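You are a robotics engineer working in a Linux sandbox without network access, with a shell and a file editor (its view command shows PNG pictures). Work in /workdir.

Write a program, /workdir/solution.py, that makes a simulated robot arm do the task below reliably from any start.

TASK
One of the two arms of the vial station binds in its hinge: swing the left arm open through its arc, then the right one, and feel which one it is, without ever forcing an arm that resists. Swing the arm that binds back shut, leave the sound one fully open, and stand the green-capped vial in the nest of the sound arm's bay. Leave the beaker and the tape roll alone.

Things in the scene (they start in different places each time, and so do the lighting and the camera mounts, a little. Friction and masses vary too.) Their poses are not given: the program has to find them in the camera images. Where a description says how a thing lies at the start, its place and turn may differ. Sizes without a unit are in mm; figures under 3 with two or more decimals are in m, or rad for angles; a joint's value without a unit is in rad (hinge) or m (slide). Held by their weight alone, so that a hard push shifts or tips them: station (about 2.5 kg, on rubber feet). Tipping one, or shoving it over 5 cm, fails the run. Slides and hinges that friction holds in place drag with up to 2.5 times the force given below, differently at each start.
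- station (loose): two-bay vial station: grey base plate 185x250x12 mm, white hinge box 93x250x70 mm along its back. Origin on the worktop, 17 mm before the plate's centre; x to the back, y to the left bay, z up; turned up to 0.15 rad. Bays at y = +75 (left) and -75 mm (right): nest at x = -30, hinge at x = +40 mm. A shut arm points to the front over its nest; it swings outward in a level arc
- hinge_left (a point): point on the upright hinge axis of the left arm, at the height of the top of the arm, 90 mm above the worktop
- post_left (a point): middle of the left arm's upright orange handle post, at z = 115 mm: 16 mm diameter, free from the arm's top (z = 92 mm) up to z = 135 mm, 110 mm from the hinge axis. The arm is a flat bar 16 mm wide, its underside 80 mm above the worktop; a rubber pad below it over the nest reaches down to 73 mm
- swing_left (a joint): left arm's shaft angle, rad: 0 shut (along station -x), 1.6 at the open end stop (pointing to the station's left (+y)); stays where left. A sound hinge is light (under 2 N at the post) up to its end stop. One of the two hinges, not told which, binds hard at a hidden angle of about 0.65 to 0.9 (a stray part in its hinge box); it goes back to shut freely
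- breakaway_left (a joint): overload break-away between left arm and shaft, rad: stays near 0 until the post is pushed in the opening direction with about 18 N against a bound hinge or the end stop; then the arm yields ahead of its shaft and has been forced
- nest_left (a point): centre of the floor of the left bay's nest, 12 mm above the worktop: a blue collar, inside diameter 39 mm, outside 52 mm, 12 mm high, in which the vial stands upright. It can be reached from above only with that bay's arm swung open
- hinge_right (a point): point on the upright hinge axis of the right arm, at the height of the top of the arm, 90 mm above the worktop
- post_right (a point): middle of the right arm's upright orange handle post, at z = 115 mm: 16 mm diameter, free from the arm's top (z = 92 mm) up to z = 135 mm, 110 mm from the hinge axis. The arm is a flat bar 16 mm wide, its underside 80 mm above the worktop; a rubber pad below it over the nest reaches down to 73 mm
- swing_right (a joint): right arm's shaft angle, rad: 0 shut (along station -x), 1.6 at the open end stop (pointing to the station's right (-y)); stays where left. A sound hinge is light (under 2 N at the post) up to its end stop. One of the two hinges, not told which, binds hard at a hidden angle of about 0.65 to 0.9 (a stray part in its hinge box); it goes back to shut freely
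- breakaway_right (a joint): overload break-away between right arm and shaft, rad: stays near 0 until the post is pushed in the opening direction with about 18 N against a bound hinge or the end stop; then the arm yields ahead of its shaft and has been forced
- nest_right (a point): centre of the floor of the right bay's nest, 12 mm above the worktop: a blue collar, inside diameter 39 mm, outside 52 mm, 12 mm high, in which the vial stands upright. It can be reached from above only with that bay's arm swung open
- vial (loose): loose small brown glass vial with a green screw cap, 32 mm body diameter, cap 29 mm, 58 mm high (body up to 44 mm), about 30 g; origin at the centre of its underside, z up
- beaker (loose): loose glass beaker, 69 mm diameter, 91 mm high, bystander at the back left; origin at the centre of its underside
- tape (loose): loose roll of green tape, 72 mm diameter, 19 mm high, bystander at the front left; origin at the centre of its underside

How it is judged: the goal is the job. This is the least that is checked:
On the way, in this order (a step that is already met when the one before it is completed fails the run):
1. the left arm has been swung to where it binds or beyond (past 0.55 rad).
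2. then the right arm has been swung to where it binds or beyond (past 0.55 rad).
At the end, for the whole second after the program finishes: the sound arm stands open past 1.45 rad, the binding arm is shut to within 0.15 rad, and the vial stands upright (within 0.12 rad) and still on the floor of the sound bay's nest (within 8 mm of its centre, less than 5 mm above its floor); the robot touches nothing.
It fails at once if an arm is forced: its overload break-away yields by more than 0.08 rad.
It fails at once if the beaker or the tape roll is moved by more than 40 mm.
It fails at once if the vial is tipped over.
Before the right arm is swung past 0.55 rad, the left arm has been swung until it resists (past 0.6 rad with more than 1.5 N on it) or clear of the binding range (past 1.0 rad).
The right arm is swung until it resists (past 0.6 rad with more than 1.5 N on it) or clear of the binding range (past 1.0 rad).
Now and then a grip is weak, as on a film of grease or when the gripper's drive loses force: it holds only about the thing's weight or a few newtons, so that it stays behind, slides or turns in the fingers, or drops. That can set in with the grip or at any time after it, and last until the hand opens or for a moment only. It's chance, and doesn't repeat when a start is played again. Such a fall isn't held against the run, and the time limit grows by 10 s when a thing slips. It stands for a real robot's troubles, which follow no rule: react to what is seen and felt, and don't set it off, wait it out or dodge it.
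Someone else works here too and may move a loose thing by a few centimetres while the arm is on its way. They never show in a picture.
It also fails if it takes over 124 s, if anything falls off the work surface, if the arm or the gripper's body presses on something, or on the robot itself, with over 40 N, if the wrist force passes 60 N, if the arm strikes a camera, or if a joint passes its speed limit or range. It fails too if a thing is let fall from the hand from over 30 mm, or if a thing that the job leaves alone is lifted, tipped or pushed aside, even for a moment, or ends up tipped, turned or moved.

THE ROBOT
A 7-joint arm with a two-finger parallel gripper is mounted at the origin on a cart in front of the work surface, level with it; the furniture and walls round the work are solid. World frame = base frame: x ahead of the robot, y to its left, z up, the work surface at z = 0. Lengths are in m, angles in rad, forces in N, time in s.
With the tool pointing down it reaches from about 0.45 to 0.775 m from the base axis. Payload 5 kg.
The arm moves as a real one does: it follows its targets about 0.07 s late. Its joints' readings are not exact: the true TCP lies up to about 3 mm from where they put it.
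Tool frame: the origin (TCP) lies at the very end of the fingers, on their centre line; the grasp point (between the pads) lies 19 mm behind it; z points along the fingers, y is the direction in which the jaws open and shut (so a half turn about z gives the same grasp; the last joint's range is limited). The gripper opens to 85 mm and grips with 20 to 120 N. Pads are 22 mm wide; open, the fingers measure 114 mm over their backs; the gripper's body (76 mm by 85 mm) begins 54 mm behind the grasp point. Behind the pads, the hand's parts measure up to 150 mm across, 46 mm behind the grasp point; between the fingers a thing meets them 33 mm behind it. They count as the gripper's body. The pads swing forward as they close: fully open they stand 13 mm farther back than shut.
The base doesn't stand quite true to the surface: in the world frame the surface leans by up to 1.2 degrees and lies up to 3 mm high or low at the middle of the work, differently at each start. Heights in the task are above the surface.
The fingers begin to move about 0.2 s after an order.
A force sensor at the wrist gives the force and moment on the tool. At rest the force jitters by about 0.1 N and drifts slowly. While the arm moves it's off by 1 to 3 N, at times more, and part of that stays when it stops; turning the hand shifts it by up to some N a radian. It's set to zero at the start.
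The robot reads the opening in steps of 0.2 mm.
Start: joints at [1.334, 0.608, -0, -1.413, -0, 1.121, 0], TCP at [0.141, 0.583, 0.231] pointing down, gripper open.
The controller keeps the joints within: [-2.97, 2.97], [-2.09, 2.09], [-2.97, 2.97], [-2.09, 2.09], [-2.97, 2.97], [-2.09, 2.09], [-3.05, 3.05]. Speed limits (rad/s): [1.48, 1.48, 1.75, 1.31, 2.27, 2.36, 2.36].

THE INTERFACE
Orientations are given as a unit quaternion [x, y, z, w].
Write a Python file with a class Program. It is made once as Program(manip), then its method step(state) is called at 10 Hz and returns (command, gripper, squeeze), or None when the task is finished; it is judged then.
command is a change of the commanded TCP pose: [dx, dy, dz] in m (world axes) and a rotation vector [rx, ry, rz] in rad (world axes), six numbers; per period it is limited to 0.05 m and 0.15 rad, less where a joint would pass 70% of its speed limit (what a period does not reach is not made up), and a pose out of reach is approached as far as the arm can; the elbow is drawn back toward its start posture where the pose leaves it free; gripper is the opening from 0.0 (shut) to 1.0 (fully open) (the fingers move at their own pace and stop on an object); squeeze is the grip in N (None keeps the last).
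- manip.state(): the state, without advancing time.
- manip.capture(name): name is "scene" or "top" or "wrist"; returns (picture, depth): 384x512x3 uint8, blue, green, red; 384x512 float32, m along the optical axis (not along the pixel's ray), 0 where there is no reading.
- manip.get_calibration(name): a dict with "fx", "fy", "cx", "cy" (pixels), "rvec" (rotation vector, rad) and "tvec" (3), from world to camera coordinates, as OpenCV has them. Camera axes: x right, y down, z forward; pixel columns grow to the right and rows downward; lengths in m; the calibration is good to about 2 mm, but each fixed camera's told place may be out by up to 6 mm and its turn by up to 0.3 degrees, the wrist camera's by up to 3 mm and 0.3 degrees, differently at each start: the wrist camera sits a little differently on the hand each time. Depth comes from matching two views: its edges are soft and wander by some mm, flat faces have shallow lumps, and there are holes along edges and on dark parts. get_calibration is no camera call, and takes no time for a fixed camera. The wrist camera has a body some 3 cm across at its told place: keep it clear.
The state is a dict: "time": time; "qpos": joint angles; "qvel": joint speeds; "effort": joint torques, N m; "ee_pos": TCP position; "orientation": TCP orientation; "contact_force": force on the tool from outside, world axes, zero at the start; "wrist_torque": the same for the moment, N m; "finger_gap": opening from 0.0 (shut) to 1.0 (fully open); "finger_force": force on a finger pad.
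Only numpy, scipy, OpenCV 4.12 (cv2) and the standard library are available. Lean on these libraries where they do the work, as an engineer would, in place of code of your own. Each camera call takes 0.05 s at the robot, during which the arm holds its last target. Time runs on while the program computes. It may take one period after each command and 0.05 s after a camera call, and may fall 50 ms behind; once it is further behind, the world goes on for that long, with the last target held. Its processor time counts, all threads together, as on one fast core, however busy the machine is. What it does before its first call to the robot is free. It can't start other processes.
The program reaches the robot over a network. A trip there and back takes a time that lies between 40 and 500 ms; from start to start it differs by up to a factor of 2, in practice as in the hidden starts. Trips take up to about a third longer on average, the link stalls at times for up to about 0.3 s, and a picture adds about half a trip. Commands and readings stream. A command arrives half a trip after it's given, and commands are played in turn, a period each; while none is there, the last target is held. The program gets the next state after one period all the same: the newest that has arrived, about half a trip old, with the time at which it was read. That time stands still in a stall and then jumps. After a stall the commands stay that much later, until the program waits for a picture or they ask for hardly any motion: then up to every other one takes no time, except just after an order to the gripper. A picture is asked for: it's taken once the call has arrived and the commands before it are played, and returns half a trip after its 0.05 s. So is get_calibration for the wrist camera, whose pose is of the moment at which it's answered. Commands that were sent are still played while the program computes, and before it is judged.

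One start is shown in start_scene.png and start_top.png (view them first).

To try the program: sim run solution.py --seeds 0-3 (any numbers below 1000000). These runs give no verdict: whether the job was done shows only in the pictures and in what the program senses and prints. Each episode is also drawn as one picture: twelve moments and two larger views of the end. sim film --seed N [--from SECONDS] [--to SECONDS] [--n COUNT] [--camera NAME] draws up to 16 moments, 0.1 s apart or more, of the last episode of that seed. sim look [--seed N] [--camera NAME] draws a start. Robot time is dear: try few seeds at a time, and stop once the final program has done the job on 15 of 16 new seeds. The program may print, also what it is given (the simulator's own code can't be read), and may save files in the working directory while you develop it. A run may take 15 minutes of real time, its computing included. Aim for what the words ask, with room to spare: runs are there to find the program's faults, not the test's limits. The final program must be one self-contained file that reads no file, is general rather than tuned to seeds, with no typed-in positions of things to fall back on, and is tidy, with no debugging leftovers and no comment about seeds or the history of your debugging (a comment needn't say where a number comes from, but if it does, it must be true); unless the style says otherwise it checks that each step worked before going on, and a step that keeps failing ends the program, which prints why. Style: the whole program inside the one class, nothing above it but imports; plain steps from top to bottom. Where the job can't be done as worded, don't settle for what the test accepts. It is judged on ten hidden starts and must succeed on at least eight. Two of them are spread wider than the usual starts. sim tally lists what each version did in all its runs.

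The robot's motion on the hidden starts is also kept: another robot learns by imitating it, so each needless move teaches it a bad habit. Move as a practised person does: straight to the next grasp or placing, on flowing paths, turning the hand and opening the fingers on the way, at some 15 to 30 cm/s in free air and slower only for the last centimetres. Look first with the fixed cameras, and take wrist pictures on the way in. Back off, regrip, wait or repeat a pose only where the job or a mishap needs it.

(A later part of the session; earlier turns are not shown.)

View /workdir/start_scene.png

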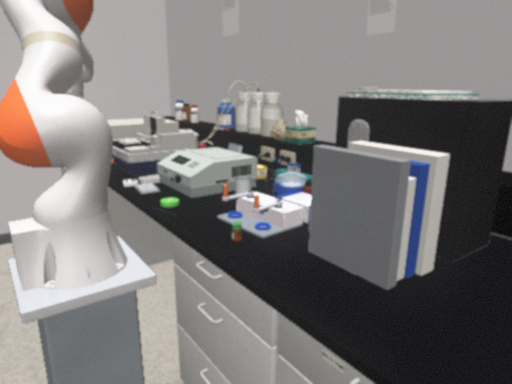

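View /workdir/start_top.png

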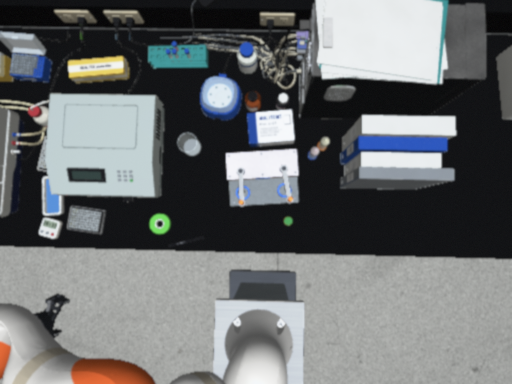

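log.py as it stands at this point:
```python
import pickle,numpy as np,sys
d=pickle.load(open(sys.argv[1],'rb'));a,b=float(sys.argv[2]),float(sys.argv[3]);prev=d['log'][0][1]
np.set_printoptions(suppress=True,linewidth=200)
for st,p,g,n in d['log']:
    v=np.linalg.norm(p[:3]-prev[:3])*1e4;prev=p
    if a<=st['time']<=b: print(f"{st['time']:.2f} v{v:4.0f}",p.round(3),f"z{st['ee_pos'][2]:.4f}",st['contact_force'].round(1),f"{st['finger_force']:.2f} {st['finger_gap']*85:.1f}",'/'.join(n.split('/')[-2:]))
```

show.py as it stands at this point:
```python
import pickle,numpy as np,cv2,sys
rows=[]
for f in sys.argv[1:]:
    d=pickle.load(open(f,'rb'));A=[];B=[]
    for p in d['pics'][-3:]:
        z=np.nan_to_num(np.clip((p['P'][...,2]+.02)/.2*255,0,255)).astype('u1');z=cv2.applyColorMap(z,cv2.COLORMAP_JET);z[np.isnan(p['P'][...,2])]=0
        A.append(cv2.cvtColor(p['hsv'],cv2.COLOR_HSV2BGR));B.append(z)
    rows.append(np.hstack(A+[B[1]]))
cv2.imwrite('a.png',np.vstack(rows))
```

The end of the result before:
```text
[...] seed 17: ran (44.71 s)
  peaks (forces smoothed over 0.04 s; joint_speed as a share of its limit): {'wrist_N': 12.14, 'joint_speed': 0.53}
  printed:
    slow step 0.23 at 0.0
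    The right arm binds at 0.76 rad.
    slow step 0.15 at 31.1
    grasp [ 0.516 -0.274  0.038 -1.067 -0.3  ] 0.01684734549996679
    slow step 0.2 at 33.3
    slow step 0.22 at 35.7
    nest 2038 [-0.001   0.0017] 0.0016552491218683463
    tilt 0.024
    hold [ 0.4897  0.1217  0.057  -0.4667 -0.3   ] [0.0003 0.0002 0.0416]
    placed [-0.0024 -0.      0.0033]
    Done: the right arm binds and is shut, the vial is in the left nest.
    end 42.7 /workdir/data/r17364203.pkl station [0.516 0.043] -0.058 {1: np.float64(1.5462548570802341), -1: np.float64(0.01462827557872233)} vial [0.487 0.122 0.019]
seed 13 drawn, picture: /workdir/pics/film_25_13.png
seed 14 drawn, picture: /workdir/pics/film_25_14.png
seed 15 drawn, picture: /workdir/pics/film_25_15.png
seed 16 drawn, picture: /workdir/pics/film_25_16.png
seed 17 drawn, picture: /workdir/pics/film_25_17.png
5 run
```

```bash
cd /workdir; sim run t.py --seeds 18-25 | grep -v "slow step\|drawn\|nest [0-9]"
```

```text
seed 18: ran (29.85 s, 0.24 s of it while the program computed)
  peaks (forces smoothed over 0.04 s; joint_speed as a share of its limit): {'wrist_N': 8.9, 'joint_speed': 0.46}; upsets: ['vial was moved 35 mm at 14.9 s']
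  printed:
    The left arm binds at 0.73 rad.
    grasp [ 0.547 -0.17   0.043  0.783 -0.3  ] -2.687815799117671e-05
    Stopped: there is no room for the hand at the vial
    end 27.9 /workdir/data/r17475116.pkl station [0.538 0.046] -0.141 {1: np.float64(-0.0039990315615728855), -1: np.float64(1.6203363384278735)} vial [ 0.547 -0.17   0.003]
seed 19: ran (39.15 s, 0.19 s of it while the program computed)
  peaks (forces smoothed over 0.04 s; joint_speed as a share of its limit): {'wrist_N': 10.6, 'joint_speed': 0.5}
  printed:
    The right arm binds at 0.78 rad.
    grasp [ 0.506 -0.207  0.037 -0.107  0.   ] 0.018999999999999996
    tilt -0.015
    hold [ 5.472e-01  1.612e-01  5.440e-02 -1.063e-01  2.000e-04] [-0.0002 -0.0027  0.0417]
    placed [-0.0001 -0.0019  0.0026]
    Done: the right arm binds and is shut, the vial is in the left nest.
    end 37.3 /workdir/data/r17508265.pkl station [0.566 0.082] -0.149 {1: np.float64(1.5601671178424852), -1: np.float64(0.020711854863929395)} vial [0.547 0.162 0.015]
seed 20: ran (39.38 s, 0.17 s of it while the program computed)
  peaks (forces smoothed over 0.04 s; joint_speed as a share of its limit): {'wrist_N': 9.95, 'joint_speed': 0.45}; upsets: ['vial was moved 26 mm at 27.9 s']
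  printed:
    The left arm binds at 0.74 rad.
    grasp [ 0.377 -0.316  0.043  0.85   0.   ] 0.01321201775778218
    tilt 0.011
    hold [ 5.331e-01  1.960e-02  5.570e-02  4.499e-01 -1.000e-04] [-0.0007  0.0003  0.0419]
    placed [0.0002 0.0001 0.0014]
    Done: the left arm binds and is shut, the vial is in the right nest.
    end 37.5 /workdir/data/r17505600.pkl station [0.561 0.091] -0.006 {1: np.float64(0.006328095860746258), -1: np.float64(1.6130151100125605)} vial [0.534 0.019 0.015]
seed 21: ran (37.05 s, 0.22 s of it while the program computed)
  peaks (forces smoothed over 0.04 s; joint_speed as a share of its limit): {'wrist_N': 10.48, 'joint_speed': 0.48}
  printed:
    The left arm binds at 0.75 rad.
    grasp [ 0.401 -0.176  0.046  0.893  0.   ] 0.014299758420130457
    tilt 0.0
    hold [0.4723 0.0455 0.0579 0.493  0.    ] [-0.0006  0.0004  0.0418]
    placed [0.0005 0.0004 0.0013]
    Done: the left arm binds and is shut, the vial is in the right nest.
    end 35.2 /workdir/data/r17501402.pkl station [0.496 0.117] 0.072 {1: np.float64(0.011467771965850117), -1: np.float64(1.6254830032704033)} vial [0.473 0.045 0.017]
seed 22: ran (64.53 s, 0.21 s of it while the program computed)
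  peaks (forces smoothed over 0.04 s; joint_speed as a share of its limit): {'wrist_N': 12.85, 'joint_speed': 0.51}
  printed:
    The left arm binds at 0.75 rad.
    The vial stands under the right arm's arc and is moved first.
    grasp [ 0.517 -0.249  0.039 -1.344 -0.15 ] 0.013872895896242837
    The vial has slipped from the fingers.
    grasp [ 0.514 -0.247  0.039 -1.472 -0.15 ] 0.014935030095429111
    tilt 0.005
    hold [ 0.4491 -0.2866  0.0424 -1.4722 -0.15  ] [0.0009 0.0014 0.0424]
    placed [-0.0003  0.0012  0.0014]
    grasp [ 0.451 -0.286  0.04   0.875  0.   ] 0.013984380248639985
    The vial has slipped from the fingers.
    grasp [ 0.452 -0.288  0.04   0.32   0.   ] 0.01330391952679695
    tilt -0.004
    hold [ 0.4737 -0.1495  0.0543  0.3196 -0.    ] [0.0001 0.0012 0.0422]
    placed [0.0008 0.001  0.0009]
    Done: the left arm binds and is shut, the vial is in the right nest.
    end 62.4 /workdir/data/r17735537.pkl station [ 0.498 -0.075] 0.044 {1: np.float64(0.006836084179316734), -1: np.float64(1.6176196219744796)} vial [ 0.474 -0.15   0.013]
seed 23: ran (38.68 s, 0.12 s of it while the program computed)
  peaks (forces smoothed over 0.04 s; joint_speed as a share of its limit): {'wrist_N': 11.52, 'joint_speed': 0.48}; upsets: ['vial was moved 27 mm at 11.9 s']
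  printed:
    The left arm binds at 0.76 rad.
    grasp [ 0.51  -0.172  0.046  0.392 -0.15 ] 0.008823313392540975
    tilt 0.009
    hold [ 0.5026 -0.0712  0.0601  0.3917 -0.15  ] [0.0002 0.001  0.0414]
    placed [-0.0016  0.001   0.001 ]
    Done: the left arm binds and is shut, the vial is in the right nest.
    end 36.7 /workdir/data/r17613527.pkl station [ 0.54  -0.005] -0.13 {1: np.float64(0.005330575302251506), -1: np.float64(1.625040426725389)} vial [ 0.501 -0.071  0.02 ]
seed 24: ran (41.14 s, 0.07 s of it while the program computed)
  peaks (forces smoothed over 0.04 s; joint_speed as a share of its limit): {'wrist_N': 11.55, 'joint_speed': 0.52}; upsets: ['vial was moved 35 mm at 19.8 s']
  printed:
    The right arm binds at 0.76 rad.
    grasp [ 0.387 -0.234  0.034 -0.03   0.   ] 0.018999999999999996
    tilt -0.025
    hold [ 5.166e-01  7.190e-02  5.820e-02 -3.010e-02  1.000e-04] [ 0.0012 -0.0019  0.0458]
    placed [ 0.     -0.0013  0.0028]
    Done: the right arm binds and is shut, the vial is in the left nest.
    end 39.2 /workdir/data/r17623458.pkl station [ 0.544 -0.004] -0.01 {1: np.float64(1.540901094937327), -1: np.float64(0.04085154450109711)} vial [0.515 0.073 0.015]
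seed 25: ran (38.28 s, 0.07 s of it while the program computed)
  peaks (forces smoothed over 0.04 s; joint_speed as a share of its limit): {'wrist_N': 11.22, 'joint_speed': 0.46}
  printed:
    The left arm binds at 0.75 rad.
    grasp [ 0.434 -0.289  0.043  0.837  0.   ] 0.0188409498571642
    tilt 0.006
    hold [ 0.5275 -0.0318  0.0571  0.2378 -0.    ] [-0.0001 -0.0012  0.0435]
    placed [0.0007 0.0012 0.0011]
    Done: the left arm binds and is shut, the vial is in the right nest.
    end 36.3 /workdir/data/r17628799.pkl station [0.56 0.04] -0.051 {1: np.float64(-0.020460794446022598), -1: np.float64(1.635938244737332)} vial [ 0.528 -0.029  0.015]
8 run
```

```bash
cd /workdir; python3 log.py data/r17735537.pkl 13 24 | cut -c1-150; python3 log.py data/r17735537.pkl 49 54 | cut -c1-150; ls pics | grep _22; python3 show.py data/r17475116.pkl data/r17613527.pkl
```

View /workdir/a.png

```text
13.05 v   6 [ 0.426 -0.004  0.121  0.037  0.   ] z0.1025 [ 0.7  1.  -0.2] 0.61 30.0 try_arm/push_arm
13.15 v   6 [ 0.426 -0.005  0.121  0.042  0.   ] z0.1025 [ 1.   0.7 -0.2] 0.58 30.0 try_arm/push_arm
13.25 v   6 [ 0.426 -0.005  0.121  0.047  0.   ] z0.1025 [1.1 1.  0.2] 0.55 30.0 try_arm/push_arm
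13.32 v   6 [ 0.426 -0.006  0.121  0.052  0.   ] z0.1025 [1.1 1.7 0.5] 0.54 30.0 try_arm/push_arm
13.44 v   6 [ 0.426 -0.006  0.121  0.058  0.   ] z0.1025 [1.  1.8 0.3] 0.53 30.0 try_arm/push_arm
13.55 v   6 [ 0.426 -0.007  0.121  0.063  0.   ] z0.1025 [0.9 1.7 0.4] 0.52 30.0 try_arm/push_arm
13.67 v   6 [ 0.426 -0.007  0.121  0.068  0.   ] z0.1025 [1.  1.7 0.6] 0.52 30.0 try_arm/push_arm
13.76 v   6 [ 0.426 -0.008  0.121  0.073  0.   ] z0.1025 [0.9 2.2 0.4] 0.53 30.0 try_arm/push_arm
13.84 v   6 [ 0.426 -0.008  0.121  0.078  0.   ] z0.1025 [0.7 2.2 0.4] 0.53 30.0 try_arm/push_arm
13.97 v   6 [ 0.426 -0.009  0.121  0.083  0.   ] z0.1025 [0.9 1.8 0.7] 0.52 30.0 try_arm/push_arm
14.07 v   6 [ 0.426 -0.01   0.121  0.088  0.   ] z0.1025 [0.8 1.7 0.4] 0.52 30.0 try_arm/push_arm
14.17 v   6 [ 0.426 -0.01   0.121  0.093  0.   ] z0.1025 [0.8 1.7 0.5] 0.53 30.0 try_arm/push_arm
14.27 v   6 [ 0.426 -0.011  0.121  0.098  0.   ] z0.1025 [0.6 1.7 0.6] 0.53 30.0 try_arm/push_arm
14.37 v   6 [ 0.427 -0.011  0.121  0.103  0.   ] z0.1025 [0.7 1.5 0.2] 0.53 30.0 try_arm/push_arm
14.41 v   4 [ 0.427 -0.012  0.121  0.106  0.   ] z0.1025 [0.8 1.5 0.5] 0.52 30.0 try_arm/push_arm
14.57 v   6 [ 0.427 -0.012  0.121  0.111  0.   ] z0.1025 [1.  1.8 0.5] 0.53 30.0 try_arm/push_arm
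14.64 v  15 [ 0.427 -0.011  0.121  0.098  0.   ] z0.1025 [1.3 5.2 0.7] 2.28 30.0 pick_vial/travel
14.74 v  39 [ 0.426 -0.007  0.122  0.062  0.   ] z0.1025 [0.9 9.6 0.7] 4.46 30.0 pick_vial/travel
14.85 v  71 [ 0.426 -0.004  0.128  0.034  0.   ] z0.1025 [ 0.3 11.8  1.6] 5.60 30.0 pick_vial/travel
14.95 v 149 [ 0.426 -0.002  0.143  0.023  0.   ] z0.1025 [-0.8 12.2  2.2] 5.87 30.0 pick_vial/travel
15.07 v 150 [ 0.427 -0.003  0.158  0.015 -0.001] z0.1024 [-1.3 13.1  3.1] 6.18 30.0 pick_vial/travel
15.16 v 110 [ 0.431 -0.009  0.166 -0.022 -0.005] z0.1025 [-1.4 11.7  3.5] 5.76 30.0 pick_vial/travel
15.24 v 114 [ 0.437 -0.018  0.17  -0.079 -0.011] z0.1024 [-1.2  1.1  1.5] 0.66 30.0 pick_vial/travel
15.34 v 148 [ 0.445 -0.03   0.169 -0.158 -0.02 ] z0.1028 [-0.4  1.1 -1.8] 0.00 30.0 pick_vial/travel
15.47 v 176 [ 0.455 -0.045  0.166 -0.25  -0.03 ] z0.1107 [-0.7  0.8 -1.8] 0.00 30.0 pick_vial/travel
15.57 v 177 [ 0.465 -0.059  0.162 -0.342 -0.04 ] z0.1248 [-0.8  0.8 -0.4] 0.00 30.0 pick_vial/travel
15.66 v 177 [ 0.474 -0.073  0.159 -0.435 -0.05 ] z0.1378 [-0.7  1.9  1.6] 0.00 30.0 pick_vial/travel
15.75 v 176 [ 0.484 -0.088  0.155 -0.527 -0.06 ] z0.1462 [-0.8  1.9  1.9] 0.00 30.0 pick_vial/travel
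15.85 v 175 [ 0.491 -0.103  0.152 -0.621 -0.071] z0.1502 [-0.8  1.8  1.3] 0.00 30.0 pick_vial/travel
15.96 v 174 [ 0.497 -0.119  0.148 -0.714 -0.081] z0.1500 [-0.8  1.   1.3] 0.00 37.1 pick_vial/travel
16.05 v 175 [ 0.501 -0.136  0.145 -0.807 -0.091] z0.1473 [-0.2  1.2  1. ] 0.00 50.6 pick_vial/travel
16.15 v 176 [ 0.504 -0.153  0.141 -0.9   -0.101] z0.1438 [-1.4  0.4  0.4] 0.00 61.9 pick_vial/travel
16.25 v 177 [ 0.506 -0.17   0.138 -0.992 -0.111] z0.1403 [ 0.2 -0.2  0.3] 0.00 62.0 pick_vial/travel
16.35 v 177 [ 0.508 -0.187  0.134 -1.085 -0.121] z0.1368 [ 0.3 -0.3  0. ] 0.00 62.0 pick_vial/travel
16.43 v 174 [ 0.511 -0.204  0.131 -1.175 -0.131] z0.1338 [-0.3  0.7 -0.3] 0.00 62.0 pick_vial/travel
16.48 v 142 [ 0.512 -0.218  0.128 -1.249 -0.14 ] z0.1320 [-0.4  0.3  0.7] 0.00 62.0 pick_vial/travel
16.57 v 101 [ 0.514 -0.228  0.126 -1.302 -0.145] z0.1287 [0.5 1.7 0.4] 0.00 62.0 pick_vial/travel
16.72 v  60 [ 0.514 -0.234  0.124 -1.333 -0.149] z0.1237 [-0.1  1.5  1.1] 0.00 62.0 pick_vial/travel
16.85 v  21 [ 0.515 -0.236  0.124 -1.344 -0.15 ] z0.1190 [0.4 1.1 0.2] 0.00 62.0 pick_vial/travel
16.93 v  28 [ 0.515 -0.236  0.121 -1.344 -0.15 ] z0.1160 [-0.1  0.8 -0.8] 0.00 62.0 pick_vial/reach_in
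17.60 v  82 [ 0.515 -0.237  0.113 -1.344 -0.15 ] z0.1053 [ 0.5  0.9 -0. ] 0.00 62.0 pick_vial/reach_in
17.70 v 137 [ 0.515 -0.24   0.1   -1.344 -0.15 ] z0.1053 [ 0.6  0.7 -0.1] 0.00 62.0 pick_vial/reach_in
17.87 v 182 [ 0.516 -0.242  0.082 -1.344 -0.15 ] z0.1053 [ 0.5  0.7 -0. ] 0.00 62.0 pick_vial/reach_in
17.97 v 146 [ 0.516 -0.245  0.067 -1.344 -0.15 ] z0.1048 [0.3 0.8 0.6] 0.00 62.0 pick_vial/reach_in
18.05 v  90 [ 0.516 -0.246  0.058 -1.344 -0.15 ] z0.1024 [0.1 0.7 1.5] 0.00 62.0 pick_vial/reach_in
18.18 v  58 [ 0.517 -0.247  0.053 -1.344 -0.15 ] z0.0910 [-0.5  0.7  1.3] 0.00 62.0 pick_vial/reach_in
18.29 v  57 [ 0.517 -0.248  0.047 -1.344 -0.15 ] z0.0793 [0.  1.4 2.9] 0.00 62.0 pick_vial/reach_in
18.34 v  56 [ 0.517 -0.248  0.041 -1.344 -0.15 ] z0.0720 [0.9 0.9 0.8] 0.00 62.0 pick_vial/reach_in
18.40 v  28 [ 0.517 -0.249  0.039 -1.344 -0.15 ] z0.0624 [ 0.9  1.1 -1.2] 0.00 62.0 pick_vial/reach_in
18.57 v   0 [ 0.517 -0.249  0.039 -1.344 -0.15 ] z0.0447 [0.9 0.6 1.3] 0.00 62.0 pick_vial/wait
18.68 v   0 [ 0.517 -0.249  0.039 -1.344 -0.15 ] z0.0369 [ 0.4  0.3 -0. ] 0.00 62.0 pick_vial/wait
18.79 v   0 [ 0.517 -0.249  0.039 -1.344 -0.15 ] z0.0307 [0.7 0.7 0.6] 0.00 62.0 pick_vial/wait
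18.87 v   0 [ 0.517 -0.249  0.039 -1.344 -0.15 ] z0.0265 [ 0.5  0.8 -0.3] 0.00 62.0 pick_vial/wait
18.90 v   0 [ 0.517 -0.249  0.039 -1.344 -0.15 ] z0.0246 [ 0.8  0.3 -0.9] 0.00 62.0 pick_vial/wait
19.09 v   0 [ 0.517 -0.249  0.039 -1.344 -0.15 ] z0.0199 [ 0.5  0.5 -0.1] 0.00 62.0 pick_vial/wait
19.18 v   0 [ 0.517 -0.249  0.039 -1.344 -0.15 ] z0.0199 [0.4 0.6 0.1] 0.00 62.0 pick_vial/wait
19.25 v   0 [ 0.517 -0.249  0.039 -1.344 -0.15 ] z0.0199 [ 0.3  0.7 -0.2] 0.00 52.6 pick_vial/wait
19.38 v   0 [ 0.517 -0.249  0.039 -1.344 -0.15 ] z0.0200 [0.8 0.9 0. ] 0.44 32.6 pick_vial/wait
19.48 v  26 [ 0.517 -0.248  0.041 -1.344 -0.15 ] z0.0201 [-0.   1.2  3.8] 25.66 30.4 place_vial/carry
19.57 v  76 [ 0.517 -0.247  0.049 -1.344 -0.15 ] z0.0201 [0.1 1.2 3.9] 25.66 30.4 place_vial/carry
19.68 v 128 [ 0.516 -0.245  0.061 -1.344 -0.15 ] z0.0200 [0.6 0.6 0.1] 6.55 31.0 place_vial/carry
19.76 v 161 [ 0.516 -0.243  0.077 -1.344 -0.15 ] z0.0200 [ 0.5  0.7 -0.1] 1.06 31.2 place_vial/carry
19.88 v 119 [ 0.515 -0.242  0.089 -1.344 -0.15 ] z0.0199 [0.5 0.7 0.1] 1.05 31.2 place_vial/carry
19.99 v  95 [ 0.509 -0.243  0.097 -1.344 -0.15 ] z0.0207 [ 0.2  0.5 -0.6] 1.48 31.2 place_vial/carry
20.08 v 137 [ 0.498 -0.249  0.101 -1.344 -0.15 ] z0.0240 [ 0.4  0.4 -1.6] 1.48 31.2 place_vial/carry
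20.16 v 188 [ 0.481 -0.258  0.103 -1.344 -0.15 ] z0.0297 [ 0.7  0.2 -1.8] 1.49 31.0 place_vial/carry
20.27 v 179 [ 0.466 -0.267  0.106 -1.344 -0.15 ] z0.0429 [-0.1  0.4 -0.8] 0.20 30.0 place_vial/carry
20.37 v 128 [ 0.455 -0.273  0.108 -1.344 -0.15 ] z0.0580 [1.1 0.8 1.3] 1.29 29.2 place_vial/carry
20.49 v  24 [ 0.457 -0.272  0.108 -1.348 -0.15 ] z0.0721 [1.6 1.6 0.8] 0.00 16.0 pick_vial/travel
20.59 v  70 [ 0.462 -0.268  0.11  -1.36  -0.15 ] z0.0788 [1.9 1.4 0.5] 0.00 0.8 pick_vial/travel
20.69 v 117 [ 0.472 -0.261  0.112 -1.38  -0.15 ] z0.0827 [1.6 1.5 0.5] 0.00 0.0 pick_vial/travel
20.71 v 163 [ 0.485 -0.252  0.115 -1.408 -0.15 ] z0.0831 [ 1.2  1.1 -0.1] 0.00 0.0 pick_vial/travel
20.82 v 163 [ 0.498 -0.242  0.118 -1.436 -0.15 ] z0.0862 [ 0.6  0.  -0.5] 0.00 0.0 pick_vial/travel
20.91 v 117 [ 0.507 -0.236  0.121 -1.456 -0.15 ] z0.0880 [-0.1  0.8 -0.2] 0.00 0.0 pick_vial/travel
21.07 v  70 [ 0.513 -0.232  0.122 -1.468 -0.15 ] z0.0897 [-0.5 -0.6 -1. ] 0.00 0.0 pick_vial/travel
21.11 v  24 [ 0.515 -0.231  0.122 -1.472 -0.15 ] z0.0901 [ 0.3  0.3 -0.7] 0.00 0.0 pick_vial/travel
21.29 v  28 [ 0.514 -0.231  0.12  -1.472 -0.15 ] z0.0939 [ 0.1  0.6 -0.7] 0.00 10.8 pick_vial/reach_in
22.07 v  81 [ 0.514 -0.233  0.112 -1.472 -0.15 ] z0.1037 [ 0.7  0.6 -0. ] 0.00 62.0 pick_vial/reach_in
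22.15 v 136 [ 0.514 -0.237  0.099 -1.472 -0.15 ] z0.1037 [ 0.6  0.6 -0. ] 0.00 62.0 pick_vial/reach_in
22.27 v 174 [ 0.514 -0.24   0.082 -1.472 -0.15 ] z0.1037 [ 0.6  0.6 -0.1] 0.00 62.0 pick_vial/reach_in
22.37 v 143 [ 0.514 -0.243  0.068 -1.472 -0.15 ] z0.1026 [0.6 0.5 0.5] 0.00 62.0 pick_vial/reach_in
22.43 v  88 [ 0.514 -0.244  0.059 -1.472 -0.15 ] z0.1004 [0.4 1.5 1.3] 0.00 62.0 pick_vial/reach_in
22.48 v  58 [ 0.514 -0.245  0.053 -1.472 -0.15 ] z0.0972 [0.5 0.5 0.7] 0.00 62.0 pick_vial/reach_in
22.67 v  57 [ 0.514 -0.246  0.048 -1.472 -0.15 ] z0.0746 [1.3 0.5 0.3] 0.00 62.0 pick_vial/reach_in
22.72 v  56 [ 0.514 -0.246  0.042 -1.472 -0.15 ] z0.0663 [ 1.1  0.  -0.4] 0.00 62.0 pick_vial/reach_in
22.84 v  27 [ 0.514 -0.247  0.039 -1.472 -0.15 ] z0.0488 [ 0.3 -0.2 -0.8] 0.00 62.0 pick_vial/reach_in
22.84 v   0 [ 0.514 -0.247  0.039 -1.472 -0.15 ] z0.0488 [ 0.3 -0.2 -0.8] 0.00 62.0 pick_vial/wait
23.04 v   0 [ 0.514 -0.247  0.039 -1.472 -0.15 ] z0.0354 [ 0.8  0.7 -0. ] 0.00 62.0 pick_vial/wait
23.18 v   0 [ 0.514 -0.247  0.039 -1.472 -0.15 ] z0.0292 [ 0.4  0.3 -1.3] 0.00 62.0 pick_vial/wait
23.27 v   0 [ 0.514 -0.247  0.039 -1.472 -0.15 ] z0.0265 [0.4 0.4 0.8] 0.00 62.0 pick_vial/wait
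23.35 v   0 [ 0.514 -0.247  0.039 -1.472 -0.15 ] z0.0231 [ 0.5  0.4 -0.5] 0.00 62.0 pick_vial/wait
23.48 v   0 [ 0.514 -0.247  0.039 -1.472 -0.15 ] z0.0206 [ 0.4  0.6 -0.3] 0.00 62.0 pick_vial/wait
23.55 v   0 [ 0.514 -0.247  0.039 -1.472 -0.15 ] z0.0205 [ 0.5  0.5 -0. ] 0.00 62.0 pick_vial/wait
23.63 v   0 [ 0.514 -0.247  0.039 -1.472 -0.15 ] z0.0206 [ 0.4  0.7 -0.1] 0.00 55.0 pick_vial/wait
23.75 v   0 [ 0.514 -0.247  0.039 -1.472 -0.15 ] z0.0206 [ 0.4  0.6 -0.1] 0.00 37.7 pick_vial/wait
23.87 v  27 [ 0.514 -0.246  0.042 -1.472 -0.15 ] z0.0207 [0. 1. 4.] 25.34 30.4 place_vial/carry
23.97 v  79 [ 0.514 -0.245  0.05  -1.472 -0.15 ] z0.0207 [-0.1  0.9  4.1] 25.34 30.4 place_vial/carry
49.02 v 118 [ 0.463 -0.228  0.143  1.142  0.109] z0.1491 [1.  0.  0.7] 0.00 30.0 pick_vial/travel
49.10 v 138 [ 0.459 -0.241  0.139  1.078  0.083] z0.1480 [1.1 0.  1.1] 0.00 37.1 pick_vial/travel
49.20 v 168 [ 0.455 -0.256  0.135  1.007  0.054] z0.1443 [-0.3  0.5 -0.1] 0.00 51.7 pick_vial/travel
49.27 v 137 [ 0.452 -0.269  0.131  0.949  0.03 ] z0.1417 [-0.4  0.6 -0.1] 0.00 61.0 pick_vial/travel
49.34 v  98 [ 0.449 -0.278  0.129  0.908  0.013] z0.1387 [-0.4  0.5 -0. ] 0.00 62.0 pick_vial/travel
49.42 v  58 [ 0.448 -0.284  0.127  0.883  0.003] z0.1354 [-1.1  0.3 -0.8] 0.00 62.0 pick_vial/travel
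49.62 v  20 [ 0.448 -0.285  0.126  0.875  0.   ] z0.1278 [-0.  1.  0.] 0.00 62.0 pick_vial/travel
49.71 v  28 [ 0.448 -0.286  0.124  0.875  0.   ] z0.1240 [0.  0.8 0.8] 0.00 62.0 pick_vial/reach_in
50.52 v  82 [ 0.449 -0.286  0.115  0.875  0.   ] z0.1074 [-0.2  0.4  0.2] 0.00 62.0 pick_vial/reach_in
50.61 v 138 [ 0.45  -0.286  0.102  0.875  0.   ] z0.1074 [-0.2  0.3 -0. ] 0.00 62.0 pick_vial/reach_in
50.66 v 183 [ 0.451 -0.286  0.083  0.875  0.   ] z0.1075 [-0.2  0.4  0. ] 0.00 62.0 pick_vial/reach_in
50.81 v 146 [ 0.451 -0.286  0.069  0.875  0.   ] z0.1070 [-0.2  0.5  0.9] 0.00 62.0 pick_vial/reach_in
50.93 v  91 [ 0.451 -0.286  0.06   0.875  0.   ] z0.1047 [-0.1  0.1 -0.3] 0.00 62.0 pick_vial/reach_in
51.01 v  58 [ 0.451 -0.286  0.054  0.875  0.   ] z0.1023 [-0.1 -0.6  1.8] 0.00 62.0 pick_vial/reach_in
51.13 v  58 [ 0.451 -0.286  0.048  0.875  0.   ] z0.0898 [0.1 0.4 0.6] 0.00 62.0 pick_vial/reach_in
51.23 v  56 [ 0.451 -0.286  0.043  0.875  0.   ] z0.0738 [0.3 0.  0.5] 0.00 62.0 pick_vial/reach_in
51.33 v  28 [ 0.451 -0.286  0.04   0.875  0.   ] z0.0586 [ 0.3 -0.9  0.1] 0.00 62.0 pick_vial/reach_in
51.40 v   0 [ 0.451 -0.286  0.04   0.875  0.   ] z0.0488 [-0.2  0.2 -0.9] 0.00 62.0 pick_vial/wait
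51.47 v   0 [ 0.451 -0.286  0.04   0.875  0.   ] z0.0425 [-0.2  0.4 -0.1] 0.00 62.0 pick_vial/wait
51.47 v   0 [ 0.451 -0.286  0.04   0.875  0.   ] z0.0425 [-0.2  0.4 -0.1] 0.00 62.0 pick_vial/wait
51.71 v   0 [ 0.451 -0.286  0.04   0.875  0.   ] z0.0279 [-0.3 -0.1  0.6] 0.00 62.0 pick_vial/wait
51.81 v   0 [ 0.451 -0.286  0.04   0.875  0.   ] z0.0238 [-0.4 -0.  -0.7] 0.00 62.0 pick_vial/wait
51.92 v   0 [ 0.451 -0.286  0.04   0.875  0.   ] z0.0219 [-0.1 -0.   0.6] 0.00 62.0 pick_vial/wait
52.02 v   0 [ 0.451 -0.286  0.04   0.875  0.   ] z0.0208 [-0.1  0.1  0. ] 0.00 62.0 pick_vial/wait
52.12 v   0 [ 0.451 -0.286  0.04   0.875  0.   ] z0.0208 [-0.1 -0.   0.2] 0.00 61.5 pick_vial/wait
52.22 v   0 [ 0.451 -0.286  0.04   0.875  0.   ] z0.0208 [-0.2  0.2  0.1] 0.00 47.7 pick_vial/wait
52.33 v   0 [ 0.451 -0.286  0.04   0.875  0.   ] z0.0208 [-0.2  0.1  0.2] 0.88 31.5 pick_vial/wait
52.42 v  27 [ 0.451 -0.286  0.042  0.875  0.   ] z0.0209 [-0.7  0.6  4.9] 25.50 30.5 place_vial/carry
52.51 v  79 [ 0.451 -0.286  0.05   0.875  0.   ] z0.0208 [-0.2  0.3  3. ] 25.30 30.5 place_vial/carry
52.61 v 132 [ 0.451 -0.286  0.064  0.875  0.   ] z0.0208 [-0.2  0.2  0.4] 2.55 31.3 place_vial/carry
52.72 v 165 [ 0.451 -0.286  0.08   0.875  0.   ] z0.0208 [-0.   0.   0.4] 0.73 31.5 place_vial/carry
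52.83 v 121 [ 0.451 -0.285  0.092  0.873  0.   ] z0.0208 [-0.1 -0.   0.4] 0.64 31.5 place_vial/carry
52.93 v 101 [ 0.452 -0.278  0.1    0.853  0.   ] z0.0208 [ 0.   0.  -0.2] 0.63 31.5 place_vial/carry
53.03 v 137 [ 0.454 -0.265  0.103  0.814  0.   ] z0.0226 [-0.3  0.2 -0.9] 0.54 31.5 place_vial/carry
53.12 v 182 [ 0.457 -0.248  0.106  0.761  0.   ] z0.0274 [-0.1 -0.1 -0.7] 0.39 31.5 place_vial/carry
53.23 v 211 [ 0.46  -0.227  0.11   0.7    0.   ] z0.0389 [ 0.   0.2 -0.7] 0.59 31.3 place_vial/carry
53.33 v 211 [ 0.463 -0.207  0.113  0.639  0.   ] z0.0553 [-0.4  0.5  0.8] 0.35 29.2 place_vial/carry
53.43 v  21 [ 0.463 -0.209  0.113  0.631  0.   ] z0.0689 [ 0.2 -0.4  1.5] 0.00 19.8 pick_vial/travel
53.52 v  60 [ 0.462 -0.214  0.114  0.608  0.   ] z0.0768 [-0.1 -0.1  0.8] 0.00 6.5 pick_vial/travel
53.62 v 100 [ 0.46  -0.224  0.116  0.568  0.   ] z0.0824 [-0.5 -0.5  0.7] 0.00 0.0 pick_vial/travel
53.72 v 140 [ 0.458 -0.238  0.118  0.513  0.   ] z0.0857 [ 0.  -0.4 -0.5] 0.00 0.0 pick_vial/travel
53.83 v 170 [ 0.456 -0.254  0.121  0.446  0.   ] z0.0892 [0.5 0.4 0.5] 0.00 0.0 pick_vial/travel
53.92 v 140 [ 0.454 -0.268  0.123  0.391  0.   ] z0.0927 [-1.6  0.4  1.2] 0.00 0.0 pick_vial/travel
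film_33_22.png
look_22.png
```

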